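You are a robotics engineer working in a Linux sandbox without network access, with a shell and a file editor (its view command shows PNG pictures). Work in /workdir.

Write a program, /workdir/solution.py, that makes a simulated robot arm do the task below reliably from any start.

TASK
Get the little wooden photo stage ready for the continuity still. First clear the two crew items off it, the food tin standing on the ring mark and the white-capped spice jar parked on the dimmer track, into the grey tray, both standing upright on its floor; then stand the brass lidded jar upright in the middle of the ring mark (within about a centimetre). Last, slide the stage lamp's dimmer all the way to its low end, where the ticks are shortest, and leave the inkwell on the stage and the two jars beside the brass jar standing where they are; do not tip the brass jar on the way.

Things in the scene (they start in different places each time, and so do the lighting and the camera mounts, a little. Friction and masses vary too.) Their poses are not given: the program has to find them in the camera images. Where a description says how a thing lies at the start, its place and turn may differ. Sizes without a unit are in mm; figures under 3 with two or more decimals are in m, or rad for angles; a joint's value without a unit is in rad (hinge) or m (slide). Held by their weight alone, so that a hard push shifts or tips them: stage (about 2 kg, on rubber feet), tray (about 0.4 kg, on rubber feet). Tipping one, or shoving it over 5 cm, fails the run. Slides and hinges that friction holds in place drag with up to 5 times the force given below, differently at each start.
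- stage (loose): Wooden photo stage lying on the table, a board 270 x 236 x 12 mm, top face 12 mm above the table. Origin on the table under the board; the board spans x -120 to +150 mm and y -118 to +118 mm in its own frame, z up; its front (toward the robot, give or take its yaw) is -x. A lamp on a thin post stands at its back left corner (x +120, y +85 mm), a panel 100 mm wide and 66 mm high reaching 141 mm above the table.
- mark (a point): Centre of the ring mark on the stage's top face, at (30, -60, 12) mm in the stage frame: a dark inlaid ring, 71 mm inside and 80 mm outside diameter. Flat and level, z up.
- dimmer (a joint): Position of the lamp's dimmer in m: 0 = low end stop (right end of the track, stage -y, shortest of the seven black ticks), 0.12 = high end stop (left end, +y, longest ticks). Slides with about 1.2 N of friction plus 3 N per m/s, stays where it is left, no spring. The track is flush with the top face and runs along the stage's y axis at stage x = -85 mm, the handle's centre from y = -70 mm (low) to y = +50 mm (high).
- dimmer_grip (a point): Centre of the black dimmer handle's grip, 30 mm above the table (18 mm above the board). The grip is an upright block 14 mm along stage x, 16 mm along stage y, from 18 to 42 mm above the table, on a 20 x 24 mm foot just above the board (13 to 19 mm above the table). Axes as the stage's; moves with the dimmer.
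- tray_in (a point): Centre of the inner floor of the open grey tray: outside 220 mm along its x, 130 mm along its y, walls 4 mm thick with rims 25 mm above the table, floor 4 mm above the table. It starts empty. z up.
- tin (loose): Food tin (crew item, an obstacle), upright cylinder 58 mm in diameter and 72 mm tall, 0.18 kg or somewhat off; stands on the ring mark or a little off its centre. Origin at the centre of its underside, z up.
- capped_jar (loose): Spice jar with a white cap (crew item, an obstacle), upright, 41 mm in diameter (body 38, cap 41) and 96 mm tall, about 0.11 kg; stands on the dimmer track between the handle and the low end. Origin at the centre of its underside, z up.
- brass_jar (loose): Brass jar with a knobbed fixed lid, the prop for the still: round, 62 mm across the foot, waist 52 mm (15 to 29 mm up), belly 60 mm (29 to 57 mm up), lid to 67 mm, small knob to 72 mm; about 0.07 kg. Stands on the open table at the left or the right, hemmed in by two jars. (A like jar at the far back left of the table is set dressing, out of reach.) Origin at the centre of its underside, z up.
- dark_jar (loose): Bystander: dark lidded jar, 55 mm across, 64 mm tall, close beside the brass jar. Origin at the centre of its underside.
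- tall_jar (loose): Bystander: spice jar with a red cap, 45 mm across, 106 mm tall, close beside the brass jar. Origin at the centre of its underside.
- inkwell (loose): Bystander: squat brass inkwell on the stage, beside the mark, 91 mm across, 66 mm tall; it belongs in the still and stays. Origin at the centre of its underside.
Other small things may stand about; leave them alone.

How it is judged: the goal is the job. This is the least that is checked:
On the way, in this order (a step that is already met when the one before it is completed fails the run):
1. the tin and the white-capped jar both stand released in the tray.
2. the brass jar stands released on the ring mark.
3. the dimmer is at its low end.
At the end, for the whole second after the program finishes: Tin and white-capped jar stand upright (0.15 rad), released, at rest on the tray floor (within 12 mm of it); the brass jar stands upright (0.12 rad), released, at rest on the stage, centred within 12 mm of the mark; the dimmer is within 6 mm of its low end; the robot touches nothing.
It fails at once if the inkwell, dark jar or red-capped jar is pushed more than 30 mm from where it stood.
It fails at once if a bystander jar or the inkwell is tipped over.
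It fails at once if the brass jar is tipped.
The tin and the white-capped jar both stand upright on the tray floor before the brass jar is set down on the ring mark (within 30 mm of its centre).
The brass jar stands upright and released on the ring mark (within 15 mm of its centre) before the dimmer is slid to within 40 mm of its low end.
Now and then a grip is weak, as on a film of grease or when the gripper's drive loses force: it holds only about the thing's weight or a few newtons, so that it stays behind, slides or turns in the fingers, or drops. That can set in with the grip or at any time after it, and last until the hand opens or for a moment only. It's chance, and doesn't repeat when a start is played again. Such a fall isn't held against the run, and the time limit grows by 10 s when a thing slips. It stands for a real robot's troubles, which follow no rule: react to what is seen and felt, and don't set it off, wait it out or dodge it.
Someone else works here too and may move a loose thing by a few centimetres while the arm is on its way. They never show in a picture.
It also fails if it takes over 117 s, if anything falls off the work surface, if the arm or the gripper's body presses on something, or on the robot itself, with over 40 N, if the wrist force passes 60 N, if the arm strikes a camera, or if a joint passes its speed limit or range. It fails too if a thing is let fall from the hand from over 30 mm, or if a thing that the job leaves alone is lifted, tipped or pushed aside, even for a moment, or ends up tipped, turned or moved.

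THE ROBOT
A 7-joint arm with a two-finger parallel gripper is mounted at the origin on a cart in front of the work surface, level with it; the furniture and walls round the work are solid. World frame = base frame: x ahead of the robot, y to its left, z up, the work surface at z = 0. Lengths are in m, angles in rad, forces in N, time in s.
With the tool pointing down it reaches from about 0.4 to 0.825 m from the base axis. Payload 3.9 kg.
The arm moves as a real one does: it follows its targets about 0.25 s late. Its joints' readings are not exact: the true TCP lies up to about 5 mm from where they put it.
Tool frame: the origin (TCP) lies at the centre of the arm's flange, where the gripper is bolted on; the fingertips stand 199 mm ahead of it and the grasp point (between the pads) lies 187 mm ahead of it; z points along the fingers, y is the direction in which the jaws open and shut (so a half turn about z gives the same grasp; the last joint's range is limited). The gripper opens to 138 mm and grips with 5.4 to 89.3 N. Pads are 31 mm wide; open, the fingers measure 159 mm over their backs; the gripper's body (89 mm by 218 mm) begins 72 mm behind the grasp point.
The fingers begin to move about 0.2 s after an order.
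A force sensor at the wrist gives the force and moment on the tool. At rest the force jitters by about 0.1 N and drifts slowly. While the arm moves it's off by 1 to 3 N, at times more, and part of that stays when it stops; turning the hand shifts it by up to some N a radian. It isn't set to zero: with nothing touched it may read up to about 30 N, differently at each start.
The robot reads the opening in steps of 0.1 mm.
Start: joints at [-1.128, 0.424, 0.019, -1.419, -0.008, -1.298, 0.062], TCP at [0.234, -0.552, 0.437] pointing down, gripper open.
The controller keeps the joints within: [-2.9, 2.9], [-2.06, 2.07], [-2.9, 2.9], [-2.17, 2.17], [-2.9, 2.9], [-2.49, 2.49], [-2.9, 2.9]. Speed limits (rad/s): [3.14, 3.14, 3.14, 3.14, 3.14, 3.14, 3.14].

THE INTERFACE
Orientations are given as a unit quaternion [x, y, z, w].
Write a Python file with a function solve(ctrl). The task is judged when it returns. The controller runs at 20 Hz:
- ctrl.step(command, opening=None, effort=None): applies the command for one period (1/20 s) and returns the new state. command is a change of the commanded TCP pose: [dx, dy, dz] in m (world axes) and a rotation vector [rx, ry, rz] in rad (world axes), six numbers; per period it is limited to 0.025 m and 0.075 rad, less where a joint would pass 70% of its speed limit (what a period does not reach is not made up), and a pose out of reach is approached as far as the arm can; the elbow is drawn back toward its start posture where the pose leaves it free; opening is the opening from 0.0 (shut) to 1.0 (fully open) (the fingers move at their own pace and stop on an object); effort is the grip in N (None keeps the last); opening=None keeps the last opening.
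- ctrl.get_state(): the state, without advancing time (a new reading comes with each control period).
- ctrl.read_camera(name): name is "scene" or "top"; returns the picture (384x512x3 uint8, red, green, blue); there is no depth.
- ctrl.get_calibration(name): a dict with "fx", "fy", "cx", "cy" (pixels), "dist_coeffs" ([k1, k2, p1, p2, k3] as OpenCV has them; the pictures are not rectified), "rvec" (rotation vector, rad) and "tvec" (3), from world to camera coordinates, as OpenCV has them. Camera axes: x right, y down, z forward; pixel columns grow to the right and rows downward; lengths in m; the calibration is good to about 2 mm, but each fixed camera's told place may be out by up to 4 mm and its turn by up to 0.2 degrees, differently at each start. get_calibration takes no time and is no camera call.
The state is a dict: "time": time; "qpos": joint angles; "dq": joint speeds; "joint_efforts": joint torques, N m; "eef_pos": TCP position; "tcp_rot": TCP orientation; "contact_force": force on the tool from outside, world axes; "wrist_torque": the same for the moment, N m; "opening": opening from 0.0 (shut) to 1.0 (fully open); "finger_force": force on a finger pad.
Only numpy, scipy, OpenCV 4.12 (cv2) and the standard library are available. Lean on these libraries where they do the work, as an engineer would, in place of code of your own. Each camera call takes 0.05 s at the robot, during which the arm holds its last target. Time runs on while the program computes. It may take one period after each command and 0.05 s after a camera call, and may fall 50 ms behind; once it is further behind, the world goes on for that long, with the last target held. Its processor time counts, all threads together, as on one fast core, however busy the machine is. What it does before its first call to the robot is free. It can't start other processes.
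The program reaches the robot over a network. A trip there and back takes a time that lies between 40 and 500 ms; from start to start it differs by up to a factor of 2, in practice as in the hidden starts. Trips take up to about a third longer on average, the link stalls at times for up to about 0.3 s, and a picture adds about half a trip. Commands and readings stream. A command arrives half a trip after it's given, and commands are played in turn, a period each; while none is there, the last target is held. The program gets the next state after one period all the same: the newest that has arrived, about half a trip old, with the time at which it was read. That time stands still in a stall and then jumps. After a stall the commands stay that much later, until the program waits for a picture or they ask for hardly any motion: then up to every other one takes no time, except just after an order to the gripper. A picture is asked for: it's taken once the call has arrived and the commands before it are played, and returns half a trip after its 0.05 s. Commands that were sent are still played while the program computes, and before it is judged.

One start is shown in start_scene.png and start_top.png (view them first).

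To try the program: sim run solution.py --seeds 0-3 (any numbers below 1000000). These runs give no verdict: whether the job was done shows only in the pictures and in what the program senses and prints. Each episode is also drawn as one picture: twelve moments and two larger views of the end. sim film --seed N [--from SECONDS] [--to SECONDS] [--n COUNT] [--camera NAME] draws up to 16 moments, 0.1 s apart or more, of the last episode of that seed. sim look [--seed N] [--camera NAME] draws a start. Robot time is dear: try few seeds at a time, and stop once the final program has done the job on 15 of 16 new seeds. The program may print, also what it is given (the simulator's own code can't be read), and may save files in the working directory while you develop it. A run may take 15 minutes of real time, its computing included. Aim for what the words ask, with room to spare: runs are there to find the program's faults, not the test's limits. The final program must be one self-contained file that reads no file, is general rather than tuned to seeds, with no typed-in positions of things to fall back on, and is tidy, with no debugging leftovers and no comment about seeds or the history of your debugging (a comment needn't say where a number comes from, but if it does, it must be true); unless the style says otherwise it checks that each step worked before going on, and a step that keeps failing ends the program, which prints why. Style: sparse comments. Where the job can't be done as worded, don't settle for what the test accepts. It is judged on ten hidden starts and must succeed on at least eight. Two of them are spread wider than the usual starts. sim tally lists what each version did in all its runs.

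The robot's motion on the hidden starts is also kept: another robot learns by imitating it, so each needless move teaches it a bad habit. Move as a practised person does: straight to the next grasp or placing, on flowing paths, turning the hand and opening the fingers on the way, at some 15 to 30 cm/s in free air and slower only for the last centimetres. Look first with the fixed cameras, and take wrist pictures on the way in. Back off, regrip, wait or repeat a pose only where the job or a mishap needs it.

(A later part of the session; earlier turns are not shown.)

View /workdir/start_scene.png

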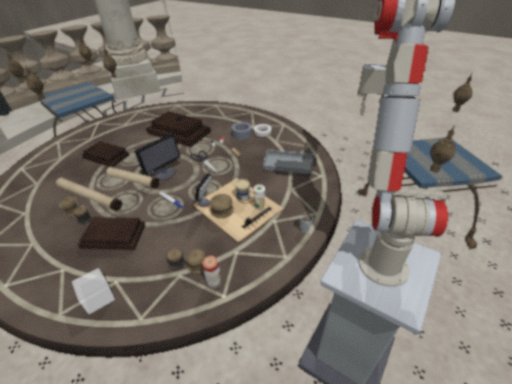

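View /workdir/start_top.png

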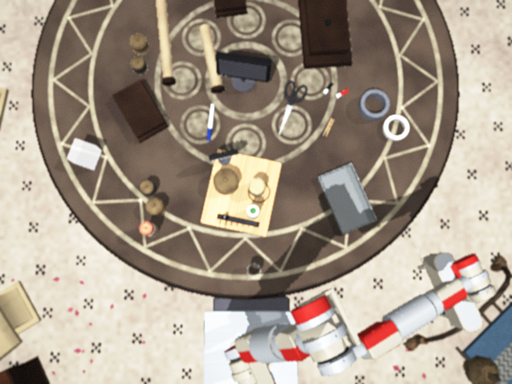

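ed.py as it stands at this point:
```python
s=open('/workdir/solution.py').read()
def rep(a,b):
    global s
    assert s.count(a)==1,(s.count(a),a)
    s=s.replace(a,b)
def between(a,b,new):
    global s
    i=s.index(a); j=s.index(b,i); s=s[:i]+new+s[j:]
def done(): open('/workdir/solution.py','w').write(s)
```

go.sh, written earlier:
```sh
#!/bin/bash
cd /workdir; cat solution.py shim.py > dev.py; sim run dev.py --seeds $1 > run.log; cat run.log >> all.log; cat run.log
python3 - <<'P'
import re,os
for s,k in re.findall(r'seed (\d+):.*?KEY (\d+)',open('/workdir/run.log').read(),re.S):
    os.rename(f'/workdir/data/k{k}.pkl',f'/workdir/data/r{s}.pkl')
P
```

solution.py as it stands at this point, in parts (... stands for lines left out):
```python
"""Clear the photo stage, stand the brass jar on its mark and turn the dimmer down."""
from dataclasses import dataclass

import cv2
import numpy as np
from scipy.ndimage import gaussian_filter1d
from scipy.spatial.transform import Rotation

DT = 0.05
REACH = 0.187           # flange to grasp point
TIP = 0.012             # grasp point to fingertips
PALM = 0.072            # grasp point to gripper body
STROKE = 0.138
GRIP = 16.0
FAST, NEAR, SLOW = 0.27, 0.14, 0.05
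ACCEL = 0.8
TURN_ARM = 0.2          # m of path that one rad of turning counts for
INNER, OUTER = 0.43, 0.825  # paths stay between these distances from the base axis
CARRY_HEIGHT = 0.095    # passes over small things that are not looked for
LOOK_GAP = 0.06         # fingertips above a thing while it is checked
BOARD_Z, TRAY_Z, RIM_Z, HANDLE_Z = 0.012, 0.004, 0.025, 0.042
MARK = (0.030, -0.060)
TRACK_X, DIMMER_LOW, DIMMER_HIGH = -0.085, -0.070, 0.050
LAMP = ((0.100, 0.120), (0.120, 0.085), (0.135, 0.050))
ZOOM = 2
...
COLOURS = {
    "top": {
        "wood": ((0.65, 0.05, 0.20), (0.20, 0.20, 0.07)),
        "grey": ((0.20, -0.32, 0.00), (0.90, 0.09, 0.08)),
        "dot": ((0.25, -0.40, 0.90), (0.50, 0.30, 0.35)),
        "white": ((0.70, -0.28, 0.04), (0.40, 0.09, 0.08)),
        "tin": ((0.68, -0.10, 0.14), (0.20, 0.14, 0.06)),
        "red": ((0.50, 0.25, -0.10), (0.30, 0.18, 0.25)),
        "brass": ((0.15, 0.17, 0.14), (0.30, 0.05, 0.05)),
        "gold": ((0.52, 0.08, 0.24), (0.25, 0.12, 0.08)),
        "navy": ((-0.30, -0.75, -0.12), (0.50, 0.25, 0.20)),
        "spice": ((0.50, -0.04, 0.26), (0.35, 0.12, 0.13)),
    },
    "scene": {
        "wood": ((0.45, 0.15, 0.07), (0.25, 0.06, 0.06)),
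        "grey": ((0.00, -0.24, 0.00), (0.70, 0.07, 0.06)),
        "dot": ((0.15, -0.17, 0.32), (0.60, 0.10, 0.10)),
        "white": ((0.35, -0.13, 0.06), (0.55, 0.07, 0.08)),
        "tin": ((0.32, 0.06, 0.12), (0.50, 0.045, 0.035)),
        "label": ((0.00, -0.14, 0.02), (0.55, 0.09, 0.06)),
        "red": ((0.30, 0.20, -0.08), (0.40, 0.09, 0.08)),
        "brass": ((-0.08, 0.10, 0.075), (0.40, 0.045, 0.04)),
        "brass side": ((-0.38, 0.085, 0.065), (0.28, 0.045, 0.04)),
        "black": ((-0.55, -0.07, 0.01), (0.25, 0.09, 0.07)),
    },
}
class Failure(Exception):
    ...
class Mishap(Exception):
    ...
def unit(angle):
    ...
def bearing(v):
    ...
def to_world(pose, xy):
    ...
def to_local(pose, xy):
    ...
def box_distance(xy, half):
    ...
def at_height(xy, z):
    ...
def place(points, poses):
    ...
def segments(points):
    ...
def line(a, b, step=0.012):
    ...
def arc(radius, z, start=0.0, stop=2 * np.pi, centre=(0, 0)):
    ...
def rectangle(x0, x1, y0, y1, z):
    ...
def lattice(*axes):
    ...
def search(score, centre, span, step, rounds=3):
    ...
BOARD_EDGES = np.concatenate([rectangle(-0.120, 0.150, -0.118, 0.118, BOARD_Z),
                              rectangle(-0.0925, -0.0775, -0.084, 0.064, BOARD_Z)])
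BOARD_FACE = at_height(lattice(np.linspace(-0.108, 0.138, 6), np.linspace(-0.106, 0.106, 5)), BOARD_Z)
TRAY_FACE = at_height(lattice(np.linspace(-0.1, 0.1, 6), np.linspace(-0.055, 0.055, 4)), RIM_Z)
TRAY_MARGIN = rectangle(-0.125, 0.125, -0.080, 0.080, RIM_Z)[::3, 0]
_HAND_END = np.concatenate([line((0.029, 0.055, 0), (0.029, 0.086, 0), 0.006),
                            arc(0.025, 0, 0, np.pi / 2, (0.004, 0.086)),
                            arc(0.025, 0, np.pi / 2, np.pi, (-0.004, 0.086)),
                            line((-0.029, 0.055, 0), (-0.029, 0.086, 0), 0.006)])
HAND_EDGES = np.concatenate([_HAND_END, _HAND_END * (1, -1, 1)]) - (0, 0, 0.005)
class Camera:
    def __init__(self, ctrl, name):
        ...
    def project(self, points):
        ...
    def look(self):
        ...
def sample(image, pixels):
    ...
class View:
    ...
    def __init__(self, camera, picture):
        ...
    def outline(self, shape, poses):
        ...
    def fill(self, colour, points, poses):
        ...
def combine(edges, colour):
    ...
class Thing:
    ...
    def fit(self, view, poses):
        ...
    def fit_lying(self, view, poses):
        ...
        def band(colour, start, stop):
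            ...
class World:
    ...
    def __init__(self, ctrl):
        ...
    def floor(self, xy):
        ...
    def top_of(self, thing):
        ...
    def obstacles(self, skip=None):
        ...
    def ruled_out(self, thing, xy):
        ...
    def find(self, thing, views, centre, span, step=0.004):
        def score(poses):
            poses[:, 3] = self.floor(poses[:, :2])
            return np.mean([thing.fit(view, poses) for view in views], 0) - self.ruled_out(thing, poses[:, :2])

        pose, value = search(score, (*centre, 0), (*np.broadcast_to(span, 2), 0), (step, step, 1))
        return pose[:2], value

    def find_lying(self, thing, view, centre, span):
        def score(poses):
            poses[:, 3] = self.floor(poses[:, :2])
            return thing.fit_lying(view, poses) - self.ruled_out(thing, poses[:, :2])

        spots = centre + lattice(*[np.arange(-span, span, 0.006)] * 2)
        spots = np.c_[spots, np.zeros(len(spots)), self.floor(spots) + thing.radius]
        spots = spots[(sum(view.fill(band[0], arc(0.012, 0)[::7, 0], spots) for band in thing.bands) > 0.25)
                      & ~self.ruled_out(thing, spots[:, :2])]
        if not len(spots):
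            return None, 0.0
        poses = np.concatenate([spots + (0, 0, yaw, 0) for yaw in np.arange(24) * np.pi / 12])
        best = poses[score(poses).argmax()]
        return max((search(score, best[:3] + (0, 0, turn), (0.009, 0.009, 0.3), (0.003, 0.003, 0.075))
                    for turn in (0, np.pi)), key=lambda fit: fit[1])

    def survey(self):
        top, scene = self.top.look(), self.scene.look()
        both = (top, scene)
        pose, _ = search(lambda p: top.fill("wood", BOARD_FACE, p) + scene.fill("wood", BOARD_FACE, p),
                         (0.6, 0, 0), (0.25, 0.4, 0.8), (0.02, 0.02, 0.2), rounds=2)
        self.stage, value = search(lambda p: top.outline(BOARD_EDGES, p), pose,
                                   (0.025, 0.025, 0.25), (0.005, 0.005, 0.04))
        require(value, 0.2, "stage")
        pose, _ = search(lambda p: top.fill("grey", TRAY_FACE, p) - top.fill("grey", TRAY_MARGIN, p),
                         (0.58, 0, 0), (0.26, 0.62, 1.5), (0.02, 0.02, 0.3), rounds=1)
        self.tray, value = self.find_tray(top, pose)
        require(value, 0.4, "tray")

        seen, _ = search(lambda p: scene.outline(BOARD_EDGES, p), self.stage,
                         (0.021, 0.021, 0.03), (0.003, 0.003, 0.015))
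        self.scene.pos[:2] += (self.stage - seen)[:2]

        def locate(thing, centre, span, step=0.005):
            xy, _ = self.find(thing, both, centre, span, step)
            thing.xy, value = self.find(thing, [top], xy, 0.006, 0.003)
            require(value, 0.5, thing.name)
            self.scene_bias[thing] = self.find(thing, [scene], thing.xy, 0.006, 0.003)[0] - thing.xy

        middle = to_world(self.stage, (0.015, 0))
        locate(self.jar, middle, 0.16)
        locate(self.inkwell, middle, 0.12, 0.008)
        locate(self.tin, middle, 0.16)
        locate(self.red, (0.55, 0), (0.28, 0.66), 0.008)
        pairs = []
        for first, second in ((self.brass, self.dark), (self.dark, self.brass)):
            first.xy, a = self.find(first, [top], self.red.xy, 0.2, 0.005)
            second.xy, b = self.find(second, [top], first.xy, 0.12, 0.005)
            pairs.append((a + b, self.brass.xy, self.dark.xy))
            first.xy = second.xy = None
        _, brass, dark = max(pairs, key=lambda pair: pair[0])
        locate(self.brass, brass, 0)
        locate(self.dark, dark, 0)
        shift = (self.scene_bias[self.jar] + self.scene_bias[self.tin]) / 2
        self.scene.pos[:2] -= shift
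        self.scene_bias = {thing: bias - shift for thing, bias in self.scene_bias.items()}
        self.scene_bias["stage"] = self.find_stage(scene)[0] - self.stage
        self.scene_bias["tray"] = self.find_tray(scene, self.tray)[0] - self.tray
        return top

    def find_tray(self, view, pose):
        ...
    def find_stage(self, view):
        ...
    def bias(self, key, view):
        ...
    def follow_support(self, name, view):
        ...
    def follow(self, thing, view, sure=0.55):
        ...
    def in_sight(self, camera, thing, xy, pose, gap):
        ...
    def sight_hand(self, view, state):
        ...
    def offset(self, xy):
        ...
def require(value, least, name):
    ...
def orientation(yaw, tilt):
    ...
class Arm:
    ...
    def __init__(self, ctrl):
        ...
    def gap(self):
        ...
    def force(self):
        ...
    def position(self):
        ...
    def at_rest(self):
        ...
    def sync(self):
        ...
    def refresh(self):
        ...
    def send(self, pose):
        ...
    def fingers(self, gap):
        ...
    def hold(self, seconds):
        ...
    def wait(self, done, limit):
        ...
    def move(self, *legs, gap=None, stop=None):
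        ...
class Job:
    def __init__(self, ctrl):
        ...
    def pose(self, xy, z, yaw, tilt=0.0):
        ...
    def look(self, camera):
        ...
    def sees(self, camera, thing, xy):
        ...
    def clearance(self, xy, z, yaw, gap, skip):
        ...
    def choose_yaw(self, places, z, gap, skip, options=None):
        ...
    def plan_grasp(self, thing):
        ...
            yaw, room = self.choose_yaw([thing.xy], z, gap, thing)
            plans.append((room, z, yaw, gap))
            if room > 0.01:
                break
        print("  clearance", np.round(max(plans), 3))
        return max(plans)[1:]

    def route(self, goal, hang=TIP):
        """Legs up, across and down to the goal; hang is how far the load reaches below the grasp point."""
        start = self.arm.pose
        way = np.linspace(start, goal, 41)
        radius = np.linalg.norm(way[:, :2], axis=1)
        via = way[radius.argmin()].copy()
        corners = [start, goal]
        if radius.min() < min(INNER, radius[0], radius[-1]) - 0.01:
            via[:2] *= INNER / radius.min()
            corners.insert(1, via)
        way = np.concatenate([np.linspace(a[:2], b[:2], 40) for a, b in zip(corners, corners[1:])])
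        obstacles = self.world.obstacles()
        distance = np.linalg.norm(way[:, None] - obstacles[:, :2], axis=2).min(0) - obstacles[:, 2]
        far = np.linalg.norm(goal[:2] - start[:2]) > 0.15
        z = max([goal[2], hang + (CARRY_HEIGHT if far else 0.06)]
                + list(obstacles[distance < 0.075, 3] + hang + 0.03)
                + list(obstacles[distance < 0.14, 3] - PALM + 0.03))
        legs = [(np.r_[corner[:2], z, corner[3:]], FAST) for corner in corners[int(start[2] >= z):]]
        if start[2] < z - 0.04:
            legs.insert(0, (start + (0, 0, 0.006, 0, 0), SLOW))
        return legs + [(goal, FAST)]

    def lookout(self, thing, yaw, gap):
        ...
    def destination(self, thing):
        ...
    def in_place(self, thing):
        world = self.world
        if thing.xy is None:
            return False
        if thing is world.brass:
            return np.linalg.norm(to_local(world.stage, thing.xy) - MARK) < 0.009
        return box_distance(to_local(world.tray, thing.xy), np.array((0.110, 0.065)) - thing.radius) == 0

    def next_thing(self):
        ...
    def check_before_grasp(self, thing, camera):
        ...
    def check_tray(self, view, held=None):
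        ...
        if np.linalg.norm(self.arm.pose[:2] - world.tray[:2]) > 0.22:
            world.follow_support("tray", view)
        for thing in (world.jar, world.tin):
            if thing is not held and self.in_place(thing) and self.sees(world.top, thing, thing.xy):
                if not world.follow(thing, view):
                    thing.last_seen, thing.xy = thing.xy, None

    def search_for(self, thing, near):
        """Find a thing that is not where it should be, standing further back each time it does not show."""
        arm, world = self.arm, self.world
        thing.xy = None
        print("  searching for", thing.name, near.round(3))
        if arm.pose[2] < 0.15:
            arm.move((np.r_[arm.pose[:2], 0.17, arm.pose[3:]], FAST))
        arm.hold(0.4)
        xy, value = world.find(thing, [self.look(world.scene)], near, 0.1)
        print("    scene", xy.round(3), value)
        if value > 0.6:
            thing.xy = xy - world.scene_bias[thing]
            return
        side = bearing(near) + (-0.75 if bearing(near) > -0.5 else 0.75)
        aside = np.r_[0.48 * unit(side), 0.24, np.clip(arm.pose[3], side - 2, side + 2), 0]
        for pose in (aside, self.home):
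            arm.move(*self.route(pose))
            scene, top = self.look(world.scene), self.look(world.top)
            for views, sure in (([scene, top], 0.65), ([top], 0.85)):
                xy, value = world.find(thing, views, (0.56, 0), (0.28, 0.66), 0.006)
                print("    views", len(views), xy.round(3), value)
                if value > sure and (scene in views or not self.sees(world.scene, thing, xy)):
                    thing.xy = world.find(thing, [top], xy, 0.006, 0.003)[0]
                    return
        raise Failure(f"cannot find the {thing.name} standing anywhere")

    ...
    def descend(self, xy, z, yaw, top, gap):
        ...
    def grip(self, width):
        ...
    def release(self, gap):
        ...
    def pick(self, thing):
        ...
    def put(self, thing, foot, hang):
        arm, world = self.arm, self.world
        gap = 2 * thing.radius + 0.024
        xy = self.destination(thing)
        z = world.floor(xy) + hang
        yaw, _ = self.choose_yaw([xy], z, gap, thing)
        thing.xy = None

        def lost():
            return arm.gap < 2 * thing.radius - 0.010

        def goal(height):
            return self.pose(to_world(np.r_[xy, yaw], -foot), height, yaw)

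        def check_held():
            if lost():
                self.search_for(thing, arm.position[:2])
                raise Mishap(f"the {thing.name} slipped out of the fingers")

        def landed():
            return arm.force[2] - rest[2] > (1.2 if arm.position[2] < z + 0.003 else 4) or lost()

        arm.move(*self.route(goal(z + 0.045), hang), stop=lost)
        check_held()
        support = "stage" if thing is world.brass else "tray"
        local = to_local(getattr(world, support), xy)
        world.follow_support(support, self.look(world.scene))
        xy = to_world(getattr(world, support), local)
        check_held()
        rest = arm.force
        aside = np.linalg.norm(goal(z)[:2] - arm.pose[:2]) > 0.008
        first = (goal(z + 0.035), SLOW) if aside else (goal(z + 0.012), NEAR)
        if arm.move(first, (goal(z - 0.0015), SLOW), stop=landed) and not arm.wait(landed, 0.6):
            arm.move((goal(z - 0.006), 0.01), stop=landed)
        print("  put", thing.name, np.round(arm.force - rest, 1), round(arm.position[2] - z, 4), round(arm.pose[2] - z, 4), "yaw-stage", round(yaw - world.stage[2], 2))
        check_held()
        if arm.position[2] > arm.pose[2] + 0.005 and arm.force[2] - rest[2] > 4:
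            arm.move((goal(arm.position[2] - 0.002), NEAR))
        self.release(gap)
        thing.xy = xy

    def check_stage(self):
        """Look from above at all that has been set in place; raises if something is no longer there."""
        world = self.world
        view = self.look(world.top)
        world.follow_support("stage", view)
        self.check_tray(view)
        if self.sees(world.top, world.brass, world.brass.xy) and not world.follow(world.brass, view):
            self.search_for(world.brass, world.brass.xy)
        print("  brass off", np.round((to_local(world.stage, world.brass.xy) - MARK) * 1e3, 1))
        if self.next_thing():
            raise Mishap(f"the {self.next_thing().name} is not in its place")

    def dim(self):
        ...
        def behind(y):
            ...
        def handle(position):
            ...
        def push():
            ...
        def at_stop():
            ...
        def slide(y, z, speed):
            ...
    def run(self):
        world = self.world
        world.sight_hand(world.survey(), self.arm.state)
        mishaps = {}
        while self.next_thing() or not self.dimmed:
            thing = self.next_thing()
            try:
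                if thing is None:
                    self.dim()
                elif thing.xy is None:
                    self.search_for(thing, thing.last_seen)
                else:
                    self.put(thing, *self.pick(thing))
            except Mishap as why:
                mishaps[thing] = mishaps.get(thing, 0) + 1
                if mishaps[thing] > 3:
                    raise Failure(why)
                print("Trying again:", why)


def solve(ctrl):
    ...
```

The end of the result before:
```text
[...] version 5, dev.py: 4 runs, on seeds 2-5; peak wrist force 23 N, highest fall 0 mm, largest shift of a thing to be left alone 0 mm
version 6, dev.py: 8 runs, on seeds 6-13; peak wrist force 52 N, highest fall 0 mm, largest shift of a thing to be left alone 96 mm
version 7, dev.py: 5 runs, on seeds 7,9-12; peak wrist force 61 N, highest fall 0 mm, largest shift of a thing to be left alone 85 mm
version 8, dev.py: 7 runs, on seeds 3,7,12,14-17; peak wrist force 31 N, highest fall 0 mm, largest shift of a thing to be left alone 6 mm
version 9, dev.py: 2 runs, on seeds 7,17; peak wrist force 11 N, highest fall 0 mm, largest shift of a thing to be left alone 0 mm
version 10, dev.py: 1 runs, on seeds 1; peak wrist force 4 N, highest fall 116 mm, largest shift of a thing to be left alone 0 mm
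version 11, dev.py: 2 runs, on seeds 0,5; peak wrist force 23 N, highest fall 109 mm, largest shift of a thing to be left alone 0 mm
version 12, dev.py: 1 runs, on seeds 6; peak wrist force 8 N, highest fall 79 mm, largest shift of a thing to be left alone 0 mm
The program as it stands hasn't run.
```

```bash
cd /workdir && cp solution.py v4.py && cat > e1.py <<'EOF'
from ed import *
rep('''        if thing.xy is None:
            return False
        if thing is world.brass:
            return np''','''        if thing.xy is None or thing.heading is not None:
            return False
        if thing is world.brass:
            return np''')
rep('''    def find_lying(self, thing, view, centre, span):
''','''    def find_lying(self, thing, view):
''')
rep('''centre + lattice(*[np.arange(-span, span, 0.006)] * 2)''','''lattice(np.arange(0.2, 0.87, 0.006), np.arange(-0.66, 0.66, 0.006))''')
between('    def search_for(','    # Acting','''    def search_for(self, thing, expected):
        """Find a thing after a mishap, standing further back each time it does not show."""
        arm, world = self.arm, self.world
        thing.xy = thing.heading = None
        print("  searching for", thing.name, expected.round(3))
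        if arm.pose[2] < 0.15:
            arm.move((np.r_[arm.pose[:2], 0.17, arm.pose[3:]], FAST))
        arm.hold(0.4)
        xy, value = world.find(thing, [self.look(world.scene)], expected, 0.04)
        print("    scene", xy.round(3), value)
        if value > 0.6 and np.linalg.norm(xy - expected) < 0.015:
            thing.xy = xy - world.scene_bias[thing]
            return
        side = bearing(arm.pose) + (-0.75 if bearing(arm.pose) > -0.3 else 0.9)
        aside = np.r_[0.48 * unit(side), 0.24, np.clip(arm.pose[3], side - 2, side + 2), 0]
        for pose in (aside, self.home):
            arm.move(*self.route(pose))
            scene, top = self.look(world.scene), self.look(world.top)
            xy, value = world.find(thing, [scene, top], *WORK_AREA, 0.006)
            print("    both", xy.round(3), value)
            standing = value > 0.65
            if not standing:
                xy, value = world.find(thing, [top], *WORK_AREA, 0.006)
                standing = value > 0.85 and not self.sees(world.scene, thing, xy)
            xy, value = world.find(thing, [top], xy, 0.006, 0.003)
            fallen, likeness = world.find_lying(thing, top)
            print("    top", xy.round(3), value, standing, "lying", fallen, likeness)
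            if likeness > max(0.88, standing * (value + 0.15)):
                thing.xy, thing.heading = fallen[:2], fallen[2]
                return
            if standing:
                thing.xy = xy
                return
        raise Failure(f"cannot find the {thing.name}")

''')
rep('''locate(self.red, (0.55, 0), (0.28, 0.66), 0.008)''','''locate(self.red, *WORK_AREA, 0.008)''')
rep('''ZOOM = 2
''','''WORK_AREA = (0.55, 0), (0.28, 0.66)
ZOOM = 2
''')
rep('''    def route(self, goal''','''    def leaning_clearance(self, pose, gap, skip):
        """Room round a leaning hand, or -1 where the wrist cannot take that pose."""
        world, rot = self.world, orientation(*pose[3:])
        back, outward = rot.apply((0, 0, -1)), unit(bearing(pose))
        wrist = np.linalg.norm((pose[:3] + WRIST * back)[:2])
        if not INNER < wrist < OUTER - 0.02 or back[:2] @ outward < -0.3 or abs(pose[3] - bearing(pose)) > 2.2:
            return -1.0
        fingers = lattice((-0.016, 0, 0.016), (-gap / 2 - 0.012, gap / 2 + 0.012), np.linspace(-PALM, TIP, 8))
        body = lattice(np.linspace(-0.06, 0.032, 5), np.linspace(-0.11, 0.11, 12), np.linspace(-WRIST, -PALM, 14))
        points = rot.apply(np.concatenate([fingers, body])) + pose[:3]
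        rim = to_world(world.tray, rectangle(-0.108, 0.108, -0.063, 0.063, 0)[:, 0, :2])
        obstacles = np.concatenate([world.obstacles(skip), [(*xy, 0.004, RIM_Z) for xy in rim]])
        beside = cdist(points[:, :2], obstacles[:, :2]) - obstacles[:, 2]
        return min(np.maximum(beside, points[:, 2:] - obstacles[:, 3]).min(),
                   3 * (points[:, 2] - world.floor(points[:, :2])).min())

    def plan_righting(self, thing, gap):
        """Poses to take a fallen thing leaning one way and to stand it up leaning the other, and where it will stand."""
        world, plans = self.world, []
        xy = thing.xy + (thing.grip_z - thing.height / 2) * unit(thing.heading)
        z = world.floor(thing.xy) + max(thing.radius, 0.025)
        for lean, half_turns in lattice((0.7, 0.5, 0.28), np.arange(-3, 3)):
            sign = np.cos(half_turns * np.pi)
            take = self.pose(xy, z, thing.heading + half_turns * np.pi, sign * lean)
            room = self.leaning_clearance(take, gap, thing)
            for detour, spot in enumerate((self.destination(thing), thing.xy) if room > 0 else ()):
                for turn in np.outer((-1, 1), (1.0, 1.3, 1.6, 1.9, 2.15)).ravel():
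                    stand = self.pose(spot, world.floor(spot) + thing.grip_z, bearing(spot) + turn,
                                      sign * (lean - np.pi / 2))
                    least = min(room, self.leaning_clearance(stand, gap, thing), 0.012)
                    if least > 0:
                        merit = least - 0.004 * detour + 0.002 * lean - 0.0005 * abs(stand[3] - take[3])
                        plans.append((merit, take, stand, spot))
        if not plans:
            raise Failure(f"the {thing.name} has fallen over where it cannot be stood up")
        print("  righting", max(plans, key=lambda plan: plan[0]))
        return max(plans, key=lambda plan: plan[0])[1:]

    def route(self, goal''')
rep('''from scipy.spatial.transform''','''from scipy.spatial.distance import cdist
from scipy.spatial.transform''')
rep('''STROKE = 0.138
''','''WRIST = 0.33            # grasp point to the middle of the wrist
STROKE = 0.138
''')
rep('''        thing.xy = None

        def lost():''','''        taken_at, thing.xy = thing.xy, None

        def lost():''')
rep('''self.search_for(thing, arm.position[:2])''','''self.search_for(thing, min(taken_at, xy, key=lambda spot: np.linalg.norm(spot - arm.pose[:2])))''')
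rep('''    def check_stage(self):''','''    def stand_up(self, thing):
        arm, gap = self.arm, 2 * thing.radius + 0.03
        take, stand, spot = self.plan_righting(thing, gap)

        def over(pose, lean=1):
            return np.r_[pose[:2], 0.2, pose[3], lean * pose[4]]

        def lower(pose, force):
            arm.move(*self.route(over(pose, 0)), (over(pose), NEAR), (pose + (0, 0, 0.06, 0, 0), NEAR))
            arm.wait(lambda: arm.at_rest, 1.0)
            arm.sync()
            rest = arm.force

            def touched():
                return arm.force[2] - rest[2] > force

            if arm.move((pose + (0, 0, 0.015, 0, 0), NEAR / 2), (pose, SLOW / 2), stop=touched):
                arm.wait(touched, 0.5)
            print("  lowered", np.round(arm.position - pose[:3], 4), np.round(arm.force - rest, 1), np.round(arm.state["qpos"], 2))

        arm.fingers(gap)
        lower(take, 5)
        arm.fingers(0)
        arm.hold(0.5)
        arm.wait(lambda: arm.state["finger_force"] > 0.6 * GRIP, 1.0)
        if abs(arm.gap - 2 * thing.radius) < 0.008:
            thing.xy = None
            lower(stand - (0, 0, 0.006, 0, 0), 2)
        self.release(gap)
        arm.hold(0.3)
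        arm.move((over(arm.pose), NEAR), (over(arm.pose, 0), NEAR))
        self.search_for(thing, spot)
        if thing.heading is not None:
            raise Mishap(f"the {thing.name} is still lying down")

    def check_stage(self):''')
rep('''                else:
                    self.put(thing''','''                elif thing.heading is not None:
                    self.stand_up(thing)
                else:
                    self.put(thing''')
done()
EOF
python3 e1.py; sed -i 's/^FAULTS=.*/FAULTS=(1,)/' shim.py; ./go.sh 1 | grep -v "found\|support\|clearance\|hand \|foot\|track top [wt]"
```

```text
seed 1: ran (71.03 s, 1.86 s of it while the program computed)
  peaks (forces smoothed over 0.04 s; joint_speed as a share of its limit): {'wrist_N': 23.11, 'joint_speed': 0.41}
  printed:
    KEY 40664
    4.8   track scene white-capped jar [ 0.9 -2.2] 1.01 1.01
    4.8   track scene tin [-0.4  0.4] 1.07 1.07
    6.8   gripped 0.0399 16.0
    8.6 INJECT 1
    10.0   searching for white-capped jar [0.491 0.448]
    11.5     scene [0.537 0.418] 0.31115174
    15.1     both [ 0.411 -0.033] 0.37484166
    15.9     top [ 0.411 -0.033] 0.73781705 False lying [0.493      0.33       1.21733027] 1.0036103
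    15.9 Trying again: the white-capped jar slipped out of the fingers
    15.9   righting (np.float64(0.008559673774662203), array([0.5001358 , 0.34057762, 0.025     , 1.21733027, 0.7       ]), array([ 0.4929829 ,  0.44520556,  0.066     , -0.56078118, -0.87079633]), array([0.49119443, 0.44780137]))
    23.6   lowered [0.0013 0.0012 0.001 ] [-0.1  0.1 -0. ] [ 0.78  1.05  0.03 -1.07 -0.29 -1.67 -0.34]
    31.6   lowered [ 0.0006 -0.      0.013 ] [-0.9  0.3  4.4] [ 1.43  0.93 -0.46 -1.58 -0.65 -0.91  2.15]
    35.2   searching for white-capped jar [0.491 0.448]
    36.0     scene [0.5   0.446] 0.77226675
    38.7   track scene tin [ 0.4 -0.4] 1.07 1.07
    40.6   gripped 0.0572 16.0
    45.4   put tin [-0.4  0.5  8.2] 0.0108 -0.0015 yaw-stage -1.31
    51.1   track scene brass jar [0.  1.3] 0.79 0.79
    51.2   track scene dark jar [-3.6  2.7] 0.68 0.68
    51.2   track scene red-capped jar [0.9 0.4] 0.75 0.75
    53.2   gripped 0.0561 15.6
    58.3   put brass jar [-0.5  0.6  4.2] 0.0043 -0.0015 yaw-stage -1.31
    59.2   dimmer room 0.05350000000000002 0.019200000000000002
    62.1   track top brass jar [ 0.9 -3.6] 1.32 1.32
    62.1   brass off [-0.3 -3.7]
    65.3   dimmer at -0.0702 True 3.002167399672138 5.54951363577753 [-3.7912678  4.6000453  4.1996806] -0.07201010882165185
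    66.7   brass off [-0.3 -3.7]
    66.7   reached -0.07013469365368175
    66.7 END
    69.3 CHECK stage [0. 0. 0.]
    69.3 CHECK white-capped jar [-36.2  -2.6] 1.34
    69.3 CHECK tin [60.7 -1.7] 1.12
    69.3 CHECK brass jar [-0.9 -4.5] 1.31
seed 1 drawn, picture: /workdir/pics/film_57_1.png
1 run
```

```bash
cd /workdir && sim film --seed 1 --from 16 --to 37 --n 16 --camera scene
```

```text
picture: /workdir/pics/part_3_1.png
```

View /workdir/pics/part_3_1.png

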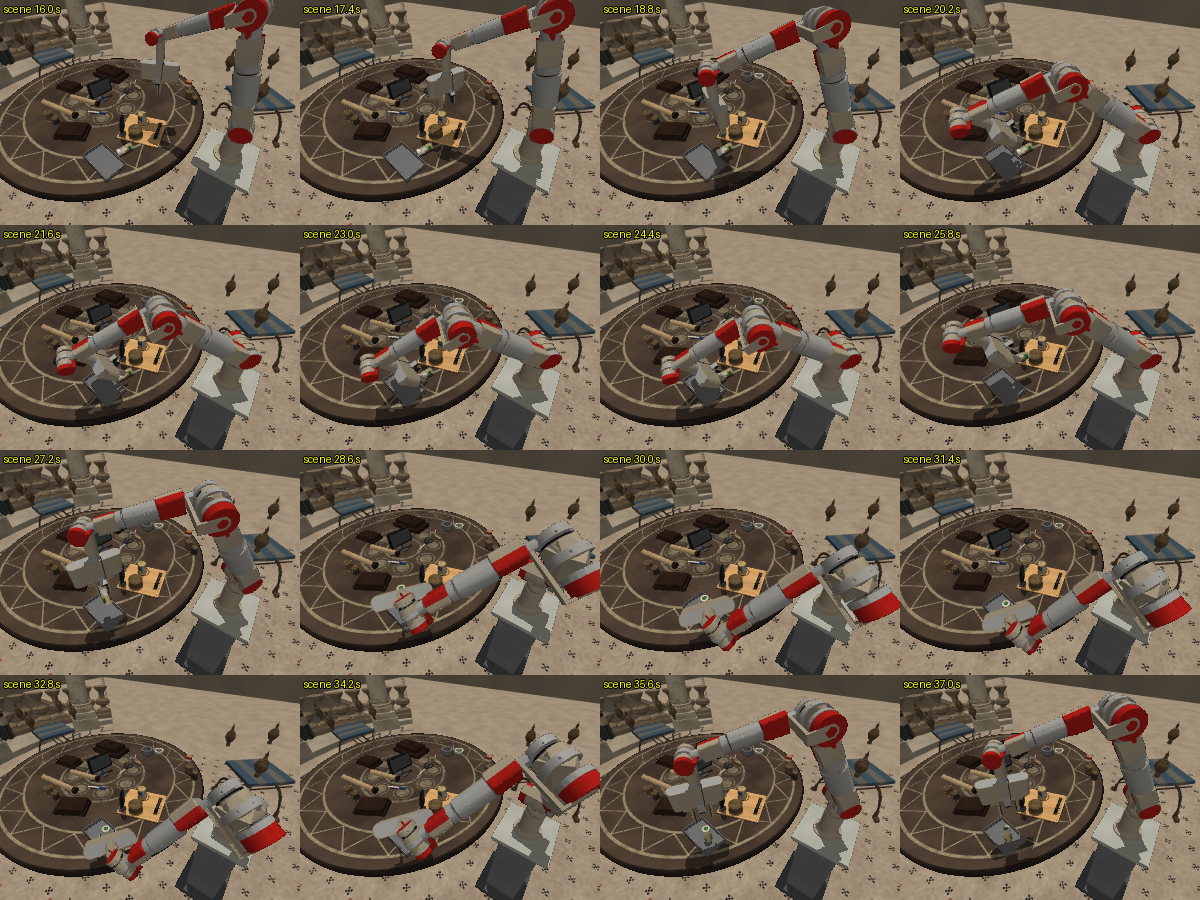

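```bash
cd /workdir && cat tr.py; python3 tr.py 1 39 46.5 2; python3 -c "
import pickle,cv2,numpy as np
for s in (0,1,5,7):
  d=pickle.load(open(f'data/r{s}.pkl','rb'))
  for n,c in d['cal'].items(): print(n,-cv2.Rodrigues(np.array(c['rvec']))[0].T@np.ravel(c['tvec']))
"; grep " put " all.log | tail -40
```

```text
import pickle,sys,numpy as np
from scipy.spatial.transform import Rotation as R
d=pickle.load(open(f'data/r{sys.argv[1]}.pkl','rb')); a,b=map(float,sys.argv[2:4]); k=int(sys.argv[4]) if len(sys.argv)>4 else 1
for i,(c,o,e,s) in enumerate(d['log']):
    if a<=s['time']<=b and i%k==0: print('%.2f'%s['time'],(c[:3]*1e3).round(1),((s['eef_pos']+R.from_quat(s['tcp_rot']).apply([0,0,.187]))*1e3).round(1),'o %.0f %.1f ff %.1f'%(o*138,s['opening']*138,s['finger_force']),s['contact_force'].round(1),s['wrist_torque'].round(2),'%.3f'%abs(s['dq']).max())
39.02 [ 0.   0.  -5.5] [553.3  74.8 159.7] o 94 94.0 ff 0.0 [  2.2 -12.7  -5.4] [ 0.02  0.   -0.02] 0.017
39.11 [ 0.   0.  -6.7] [553.3  74.8 159.2] o 94 94.0 ff 0.0 [  2.4 -12.5  -5.2] [ 0.02  0.01 -0.02] 0.029
39.22 [ 0.   0.  -6.9] [553.5  74.8 156.8] o 94 94.0 ff 0.0 [  2.  -12.5  -4.8] [ 0.01  0.01 -0.03] 0.085
39.33 [ 0.   0.  -6.8] [553.5  74.7 150.7] o 94 94.0 ff 0.0 [  1.7 -11.5  -5.5] [ 0.02  0.02 -0.02] 0.166
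39.40 [ 0.   0.  -6.1] [553.5  74.7 144.2] o 94 94.0 ff 0.0 [  1.1 -12.2  -5.5] [ 0.03  0.01 -0.02] 0.207
39.52 [ 0.   0.  -4.7] [553.5  74.6 130.8] o 94 94.0 ff 0.0 [  2.1 -12.9  -5.7] [ 0.02  0.01 -0.02] 0.263
39.62 [ 0.  0. -3.] [553.5  74.4 119.5] o 94 94.0 ff 0.0 [  2.9 -13.6  -5.7] [ 0.02  0.01 -0.02] 0.261
39.71 [ 0.   0.  -1.4] [553.6  74.2 108.6] o 94 94.0 ff 0.0 [  1.7 -12.3  -5.7] [ 0.03  0.   -0.02] 0.269
39.82 [ 0.   0.  -0.4] [553.6  74.   96. ] o 94 94.0 ff 0.0 [  1.8 -12.3  -5.6] [ 0.02  0.02 -0.02] 0.241
39.85 [0. 0. 0.] [553.6  74.   92.3] o 94 94.0 ff 0.0 [  1.1 -13.   -5.6] [ 0.01  0.01 -0.03] 0.232
40.01 [0. 0. 0.] [553.4  74.3  78.5] o 0 94.0 ff 0.0 [  2.  -13.1  -7. ] [ 0.03  0.02 -0.02] 0.147
40.12 [0. 0. 0.] [553.3  74.4  72.7] o 0 94.0 ff 0.0 [  1.8 -12.7  -5.9] [ 0.02  0.02 -0.02] 0.077
40.65 [0. 0. 0.] [553.6  74.9  67.8] o 0 57.2 ff 16.0 [  2.3 -12.9  -4.8] [ 0.08  0.01 -0.01] 0.012
40.75 [0.  0.  0.4] [553.6  74.9  67.8] o 0 57.2 ff 16.0 [  2.1 -12.6  -4.6] [ 0.08  0.02 -0.03] 0.004
40.86 [0.  0.  1.4] [553.6  74.9  67.8] o 0 57.2 ff 16.0 [  2.1 -12.6  -4. ] [ 0.1   0.03 -0.03] 0.008
40.96 [0.  0.  3.2] [553.6  74.9  67.8] o 0 57.2 ff 16.0 [  2.1 -12.6  -3.3] [ 0.1   0.03 -0.02] 0.011
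41.05 [0.  0.  5.9] [553.6  74.9  67.8] o 0 57.2 ff 16.0 [  2.1 -12.5  -2.6] [ 0.1   0.03 -0.01] 0.014
41.16 [0.  0.  9.2] [553.6  74.9  67.8] o 0 57.2 ff 16.0 [  2.3 -12.5  -2.1] [ 0.12 -0.03 -0.01] 0.017
41.25 [ 0.   0.  11.8] [553.6  74.9  67.8] o 0 57.2 ff 16.0 [  2.4 -12.6  -2.8] [ 0.1  -0.02 -0.02] 0.016
41.36 [ 0.   0.  13.1] [548.9  74.1  70.7] o 0 57.2 ff 16.0 [  2.6 -12.7  -7.7] [ 0.05  0.05 -0.03] 0.252
41.45 [ 0.   0.4 12.8] [545.6  73.3  80. ] o 0 57.2 ff 16.0 [  0.2 -13.7  -7.6] [ 0.01  0.13 -0.03] 0.231
41.55 [ 0.2  1.7 10.7] [550.3  73.7  97.1] o 0 57.2 ff 16.0 [  1.7 -14.5  -6.7] [ 0.03 -0.01 -0.01] 0.254
41.65 [0.6 4.6 6.9] [552.   74.2 117.5] o 0 57.2 ff 16.0 [  1.7 -12.4  -9.4] [ 0.03  0.03 -0.02] 0.506
41.74 [1.1 8.6 3.1] [551.9  74.3 138.4] o 0 57.2 ff 16.0 [  1.9 -13.2  -7.4] [ 0.02  0.02 -0.01] 0.524
41.85 [ 1.5 11.8  0.9] [552.6  75.1 164.4] o 0 57.2 ff 16.0 [  1.7 -13.7  -6.9] [ 0.03  0.01 -0.01] 0.520
41.96 [ 1.7 13.1  0.2] [553.6  77.  187.7] o 0 57.2 ff 14.2 [  1.7 -13.3  -5.7] [ 0.03  0.02 -0.01] 0.430
42.05 [ 1.7 13.4  0. ] [554.3  82.5 202.5] o 0 57.2 ff 16.0 [  2.5 -14.5  -6.2] [-0.1   0.   -0.02] 0.362
42.14 [ 1.7 13.4  0. ] [554.5  94.4 212.6] o 0 57.2 ff 16.0 [  1.1 -14.   -6.4] [-0.09  0.02 -0.01] 0.308
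42.25 [ 1.7 13.4  0. ] [557.  115.4 221.9] o 0 57.2 ff 16.0 [  2.6 -13.4  -5.8] [-0.01  0.06 -0.03] 0.382
42.36 [ 1.7 13.4  0. ] [561.  140.5 227.2] o 0 57.2 ff 16.0 [  3.4 -13.6  -7.3] [ 0.01 -0.01 -0.03] 0.425
42.43 [ 1.7 13.4 -0. ] [563.  159.2 228.4] o 0 57.2 ff 16.0 [  1.4 -13.4  -6.9] [ 0.02  0.04 -0.01] 0.432
42.55 [ 1.7 13.4 -0. ] [567.  189.4 229.3] o 0 57.2 ff 16.0 [  2.3 -11.8  -6.9] [ 0.03  0.02 -0.01] 0.432
42.65 [ 1.7 13.4 -0. ] [570.5 215.8 229.6] o 0 57.2 ff 16.0 [  2.1 -12.8  -7.7] [ 0.02  0.03 -0.02] 0.422
42.76 [ 1.7 13.2 -0.1] [574.3 244.6 229.8] o 0 57.2 ff 16.0 [  2.3 -12.8  -6.8] [ 0.03  0.02 -0.02] 0.408
42.85 [ 1.6 12.3 -0.6] [577.5 269.  229.9] o 0 57.2 ff 16.0 [  2.1 -13.4  -7.7] [ 0.05  0.01 -0.03] 0.428
42.95 [ 1.2  9.6 -2.3] [580.8 295.  230. ] o 0 57.2 ff 16.0 [  2.2 -13.3  -7.6] [ 0.03  0.04 -0.03] 0.471
43.06 [ 0.7  5.6 -5.7] [584.7 323.1 230.1] o 0 57.2 ff 16.0 [  2.  -14.3  -7.8] [ 0.02  0.02 -0.02] 0.523
43.14 [ 0.3  2.3 -9.8] [587.5 345.  229.9] o 0 57.2 ff 16.0 [  1.4 -12.7  -7.4] [ 0.05  0.01 -0.03] 0.544
43.25 [  0.1   0.6 -12.1] [591.  372.6 228.7] o 0 57.2 ff 16.0 [  2.6 -12.5  -7.8] [ 0.05  0.03 -0.01] 0.497
43.34 [  0.    0.1 -11.8] [593.8 395.1 225.3] o 0 57.2 ff 16.0 [  2.  -12.2  -7.1] [ 0.14 -0.09 -0.03] 0.368
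43.46 [ 0.   0.  -9.3] [591.7 417.9 215.1] o 0 57.2 ff 16.0 [-1.1 -8.4 -6.2] [ 0.46  0.26 -0.02] 0.237
43.54 [ 0.   0.  -5.8] [593.6 423.7 201.7] o 0 57.2 ff 16.0 [ -0.  -12.   -7.9] [ 0.05  0.05 -0.02] 0.235
43.64 [ 0.   0.  -2.6] [598.9 428.1 185.3] o 0 57.2 ff 16.0 [  3.1 -13.4  -4.8] [ 0.03 -0.01 -0.03] 0.441
43.73 [ 0.   0.  -0.7] [601.1 431.4 165.8] o 0 57.2 ff 16.0 [  2.3 -12.9  -7.3] [ 0.06 -0.05 -0.02] 0.337
43.85 [-0.  -0.  -0.2] [599.7 432.2 143.3] o 0 57.2 ff 16.0 [  2.4 -12.5  -8.3] [ 0.02  0.04 -0.03] 0.303
44.36 [ 0.   0.  -0.5] [598.7 430.1 106.5] o 0 57.2 ff 16.0 [  2.3 -12.9  -7.6] [ 0.03  0.02 -0.02] 0.021
44.46 [ 0.  0. -2.] [598.7 430.  105.8] o 0 57.2 ff 16.0 [  2.2 -12.8  -7.5] [ 0.02  0.02 -0.02] 0.008
44.53 [ 0.   0.  -4.2] [598.6 429.9 105.4] o 0 57.2 ff 16.0 [  2.4 -12.9  -7.7] [ 0.03  0.01 -0.01] 0.005
44.63 [ 0.   0.  -5.3] [598.5 429.9 105. ] o 0 57.2 ff 16.0 [  2.4 -12.8  -7.6] [ 0.04  0.02 -0.03] 0.010
44.76 [ 0.   0.  -4.4] [598.4 430.1 103.4] o 0 57.2 ff 16.0 [  2.1 -13.1  -7.7] [ 0.04  0.02 -0.01] 0.045
44.85 [ 0.  0. -3.] [598.5 430.  100.2] o 0 57.2 ff 16.0 [  2.9 -13.7  -7.1] [ 0.02  0.02 -0.02] 0.091
44.96 [ 0.   0.  -2.1] [598.4 430.   93.1] o 0 57.2 ff 16.0 [  2.5 -13.6  -7.7] [ 0.02  0.01 -0.02] 0.139
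45.07 [ 0.   0.  -1.2] [598.  430.1  84. ] o 0 57.2 ff 16.0 [  1.8 -13.   -7.5] [ 0.04  0.03 -0.02] 0.146
45.15 [ 0.   0.  -0.4] [598.  430.1  77.4] o 0 57.2 ff 16.0 [  2.1 -12.9  -7. ] [ 0.02  0.02 -0.02] 0.135
45.26 [0. 0. 0.] [598.  430.   70.2] o 0 57.2 ff 16.0 [  2.3 -12.7  -7.6] [ 0.03  0.02 -0.02] 0.109
45.36 [0. 0. 0.] [598.1 430.   66.8] o 0 57.2 ff 16.0 [  1.8 -12.8   0.5] [ 0.11  0.18 -0.  ] 0.031
45.46 [0.  0.  0.4] [598.1 430.   66.6] o 0 57.2 ff 16.0 [ -0.3 -15.2  10.9] [-0.62  0.84 -0.02] 0.015
45.57 [0.  0.  1.3] [598.2 430.   66.6] o 0 57.2 ff 16.0 [ -1.6 -15.8  14.9] [-0.75  1.21 -0.02] 0.006
45.67 [0.  0.  1.8] [598.2 430.   66.6] o 0 57.2 ff 16.0 [ -2.1 -16.1  16.4] [-0.85  1.33 -0.02] 0.005
45.75 [0.  0.  1.1] [598.2 430.   66.5] o 0 57.2 ff 16.0 [ -2.1 -16.1  16.7] [-0.87  1.35 -0.03] 0.003
45.86 [0.  0.  0.3] [598.1 430.   66.6] o 0 57.2 ff 16.0 [ -2.1 -16.1  16.7] [-0.87  1.35 -0.03] 0.002
45.97 [0. 0. 0.] [598.1 430.   66.5] o 82 57.2 ff 16.0 [ -2.  -16.   16.7] [-0.89  1.36 -0.03] 0.002
46.06 [0. 0. 0.] [598.1 430.   66.6] o 82 57.2 ff 16.0 [ -0.6 -14.9  15.3] [-0.59  0.95 -0.02] 0.004
46.15 [0. 0. 0.] [598.1 430.   66.6] o 82 57.2 ff 16.0 [  1.4 -13.5  13.6] [-0.25  0.48 -0.03] 0.003
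46.27 [0. 0. 0.] [598.1 430.   66.6] o 82 57.2 ff 16.0 [  2.8 -12.6  12.4] [ 0.    0.09 -0.04] 0.002
46.36 [0. 0. 0.] [598.  430.3  64.7] o 82 60.2 ff 0.0 [  2.7 -12.7  -5.6] [ 0.06 -0.03 -0.03] 0.100
46.46 [0.  0.  0.4] [595.7 428.5  65.2] o 82 77.8 ff 0.0 [ -0.8 -14.7  -2. ] [-0.21  0.28 -0.01] 0.078
top [ 2.93244144e-01 -2.93127685e-04  1.78823563e+00]
scene [6.74441317e-04 7.27536679e-01 8.25086004e-01]
top [ 0.29549393 -0.01173869  1.78533986]
scene [0.01598031 0.74533732 0.82967057]
top [ 0.27106465 -0.01269469  1.8122323 ]
scene [0.0066228  0.7539322  0.82718506]
top [ 2.97316712e-01 -1.75607866e-03  1.78154321e+00]
scene [-0.01272074  0.7325538   0.8232978 ]
    33.7   put brass jar [0.6 0.5 2.4] 0.0007 -0.0015 0.0008
    10.3   put white-capped jar [0.8 1.  1.5] 0.0004 -0.0015 0.0009
    19.2   put tin [-0.6  0.4  1.7] 0.0005 -0.0015 0.0001
    31.2   put brass jar [-0.4  1.4  3.6] 0.0007 -0.0015 -0.0004
    11.1   put white-capped jar [-0.1  0.3  1.3] 0.0 -0.0015 0.0005
    20.5   put tin [-0.8 -1.4  2.5] 0.0004 -0.0015 -0.0005
    32.0   put brass jar [-0.  -0.   1.3] 0.014 -0.0015 -0.0019
    12.9   put white-capped jar [0.2 0.1 1.9] 0.0001 -0.0015 yaw-stage -0.45
    24.9   put tin [-0.3 -0.1  1.6] 0.0001 -0.0015 yaw-stage -1.41
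    36.1   put brass jar [-0.4  0.3  4. ] 0.0008 -0.0015 yaw-stage -1.67
    12.7   put white-capped jar [-0.4  0.4  2.6] 0.0003 -0.0016 yaw-stage -0.37
    24.1   put tin [-1.4 -0.3  2. ] 0.0004 -0.0015 yaw-stage -0.89
    35.8   put brass jar [-0.2  0.1  3.5] 0.0006 -0.0015 yaw-stage -1.24
    11.3   put white-capped jar [-0.9  0.2  1.7] 0.0002 -0.0015 yaw-stage -0.94
    20.7   put tin [-1.8 -0.4  2.7] 0.0005 -0.0015 yaw-stage -0.94
    32.3   put brass jar [-0.3 -0.7  1.3] 0.0028 -0.0015 yaw-stage -1.64
    10.9   put white-capped jar [0.3 0.6 4.1] 0.0002 -0.0015 yaw-stage -0.99
    19.8   put tin [-0.4  0.2  2.4] 0.0005 -0.0015 yaw-stage -0.99
    33.3   put brass jar [0.6 1.3 2.6] 0.0005 -0.0015 yaw-stage -0.29
    11.2   put white-capped jar [-0.1  0.1  9.3] 0.0058 -0.0015 yaw-stage -0.85
    20.9   put tin [-0.1  0.1  6.8] 0.0026 -0.0015 yaw-stage -1.46
    33.6   put brass jar [-0.6 -0.2  3.2] 0.0006 -0.0015 yaw-stage -1.29
    12.5   put white-capped jar [ 0.3 -0.6  1.6] 0.0003 -0.0015 yaw-stage -1.41
    23.2   put tin [ 0.1 -0.4  1.8] 0.0004 -0.0015 yaw-stage -1.41
    35.5   put brass jar [-0.   0.   3.9] 0.0005 -0.0015 yaw-stage -0.1
    11.9   put white-capped jar [0.2 0.7 3.6] -0.0001 -0.0015 yaw-stage -0.55
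    21.9   put tin [-0.4  1.1  1.6] 0.0005 -0.0015 yaw-stage -1.25
    34.3   put brass jar [-0.6 -0.3  1.6] 0.0001 -0.0015 yaw-stage 0.41
    19.1   put white-capped jar [-0.4 -0.4  2.7] 0.0007 -0.0015 yaw-stage -0.37
    36.6   put tin [-0.4 -0.2  4.4] 0.0004 -0.0015 yaw-stage -0.94
    59.3   put brass jar [-0.9  0.2  3.3] 0.0006 -0.0015 yaw-stage -1.24
    18.2   put white-capped jar [0.5 0.3 2.6] 0.0004 -0.0015 yaw-stage -0.55
    34.5   put tin [-0.5  0.1  2.7] 0.0004 -0.0015 yaw-stage -1.25
    52.9   put brass jar [-0.8  1.   4.5] 0.0006 -0.0015 yaw-stage 0.44
    11.0   put white-capped jar [-0.6  0.3  5.1] 0.0045 -0.0015 yaw-stage -0.83
    12.5   put white-capped jar [0.1 0.2 2.8] 0.0003 -0.0015 yaw-stage -0.66
    12.2   put white-capped jar [0.2 0.7 2.1] 0.0001 -0.0015 yaw-stage -0.47
    23.1   put tin [-0.6 -0.9  2. ] 0.0001 -0.0015 yaw-stage -1.17
    45.4   put tin [-0.4  0.5  8.2] 0.0108 -0.0015 yaw-stage -1.31
    58.3   put brass jar [-0.5  0.6  4.2] 0.0043 -0.0015 yaw-stage -1.31
```

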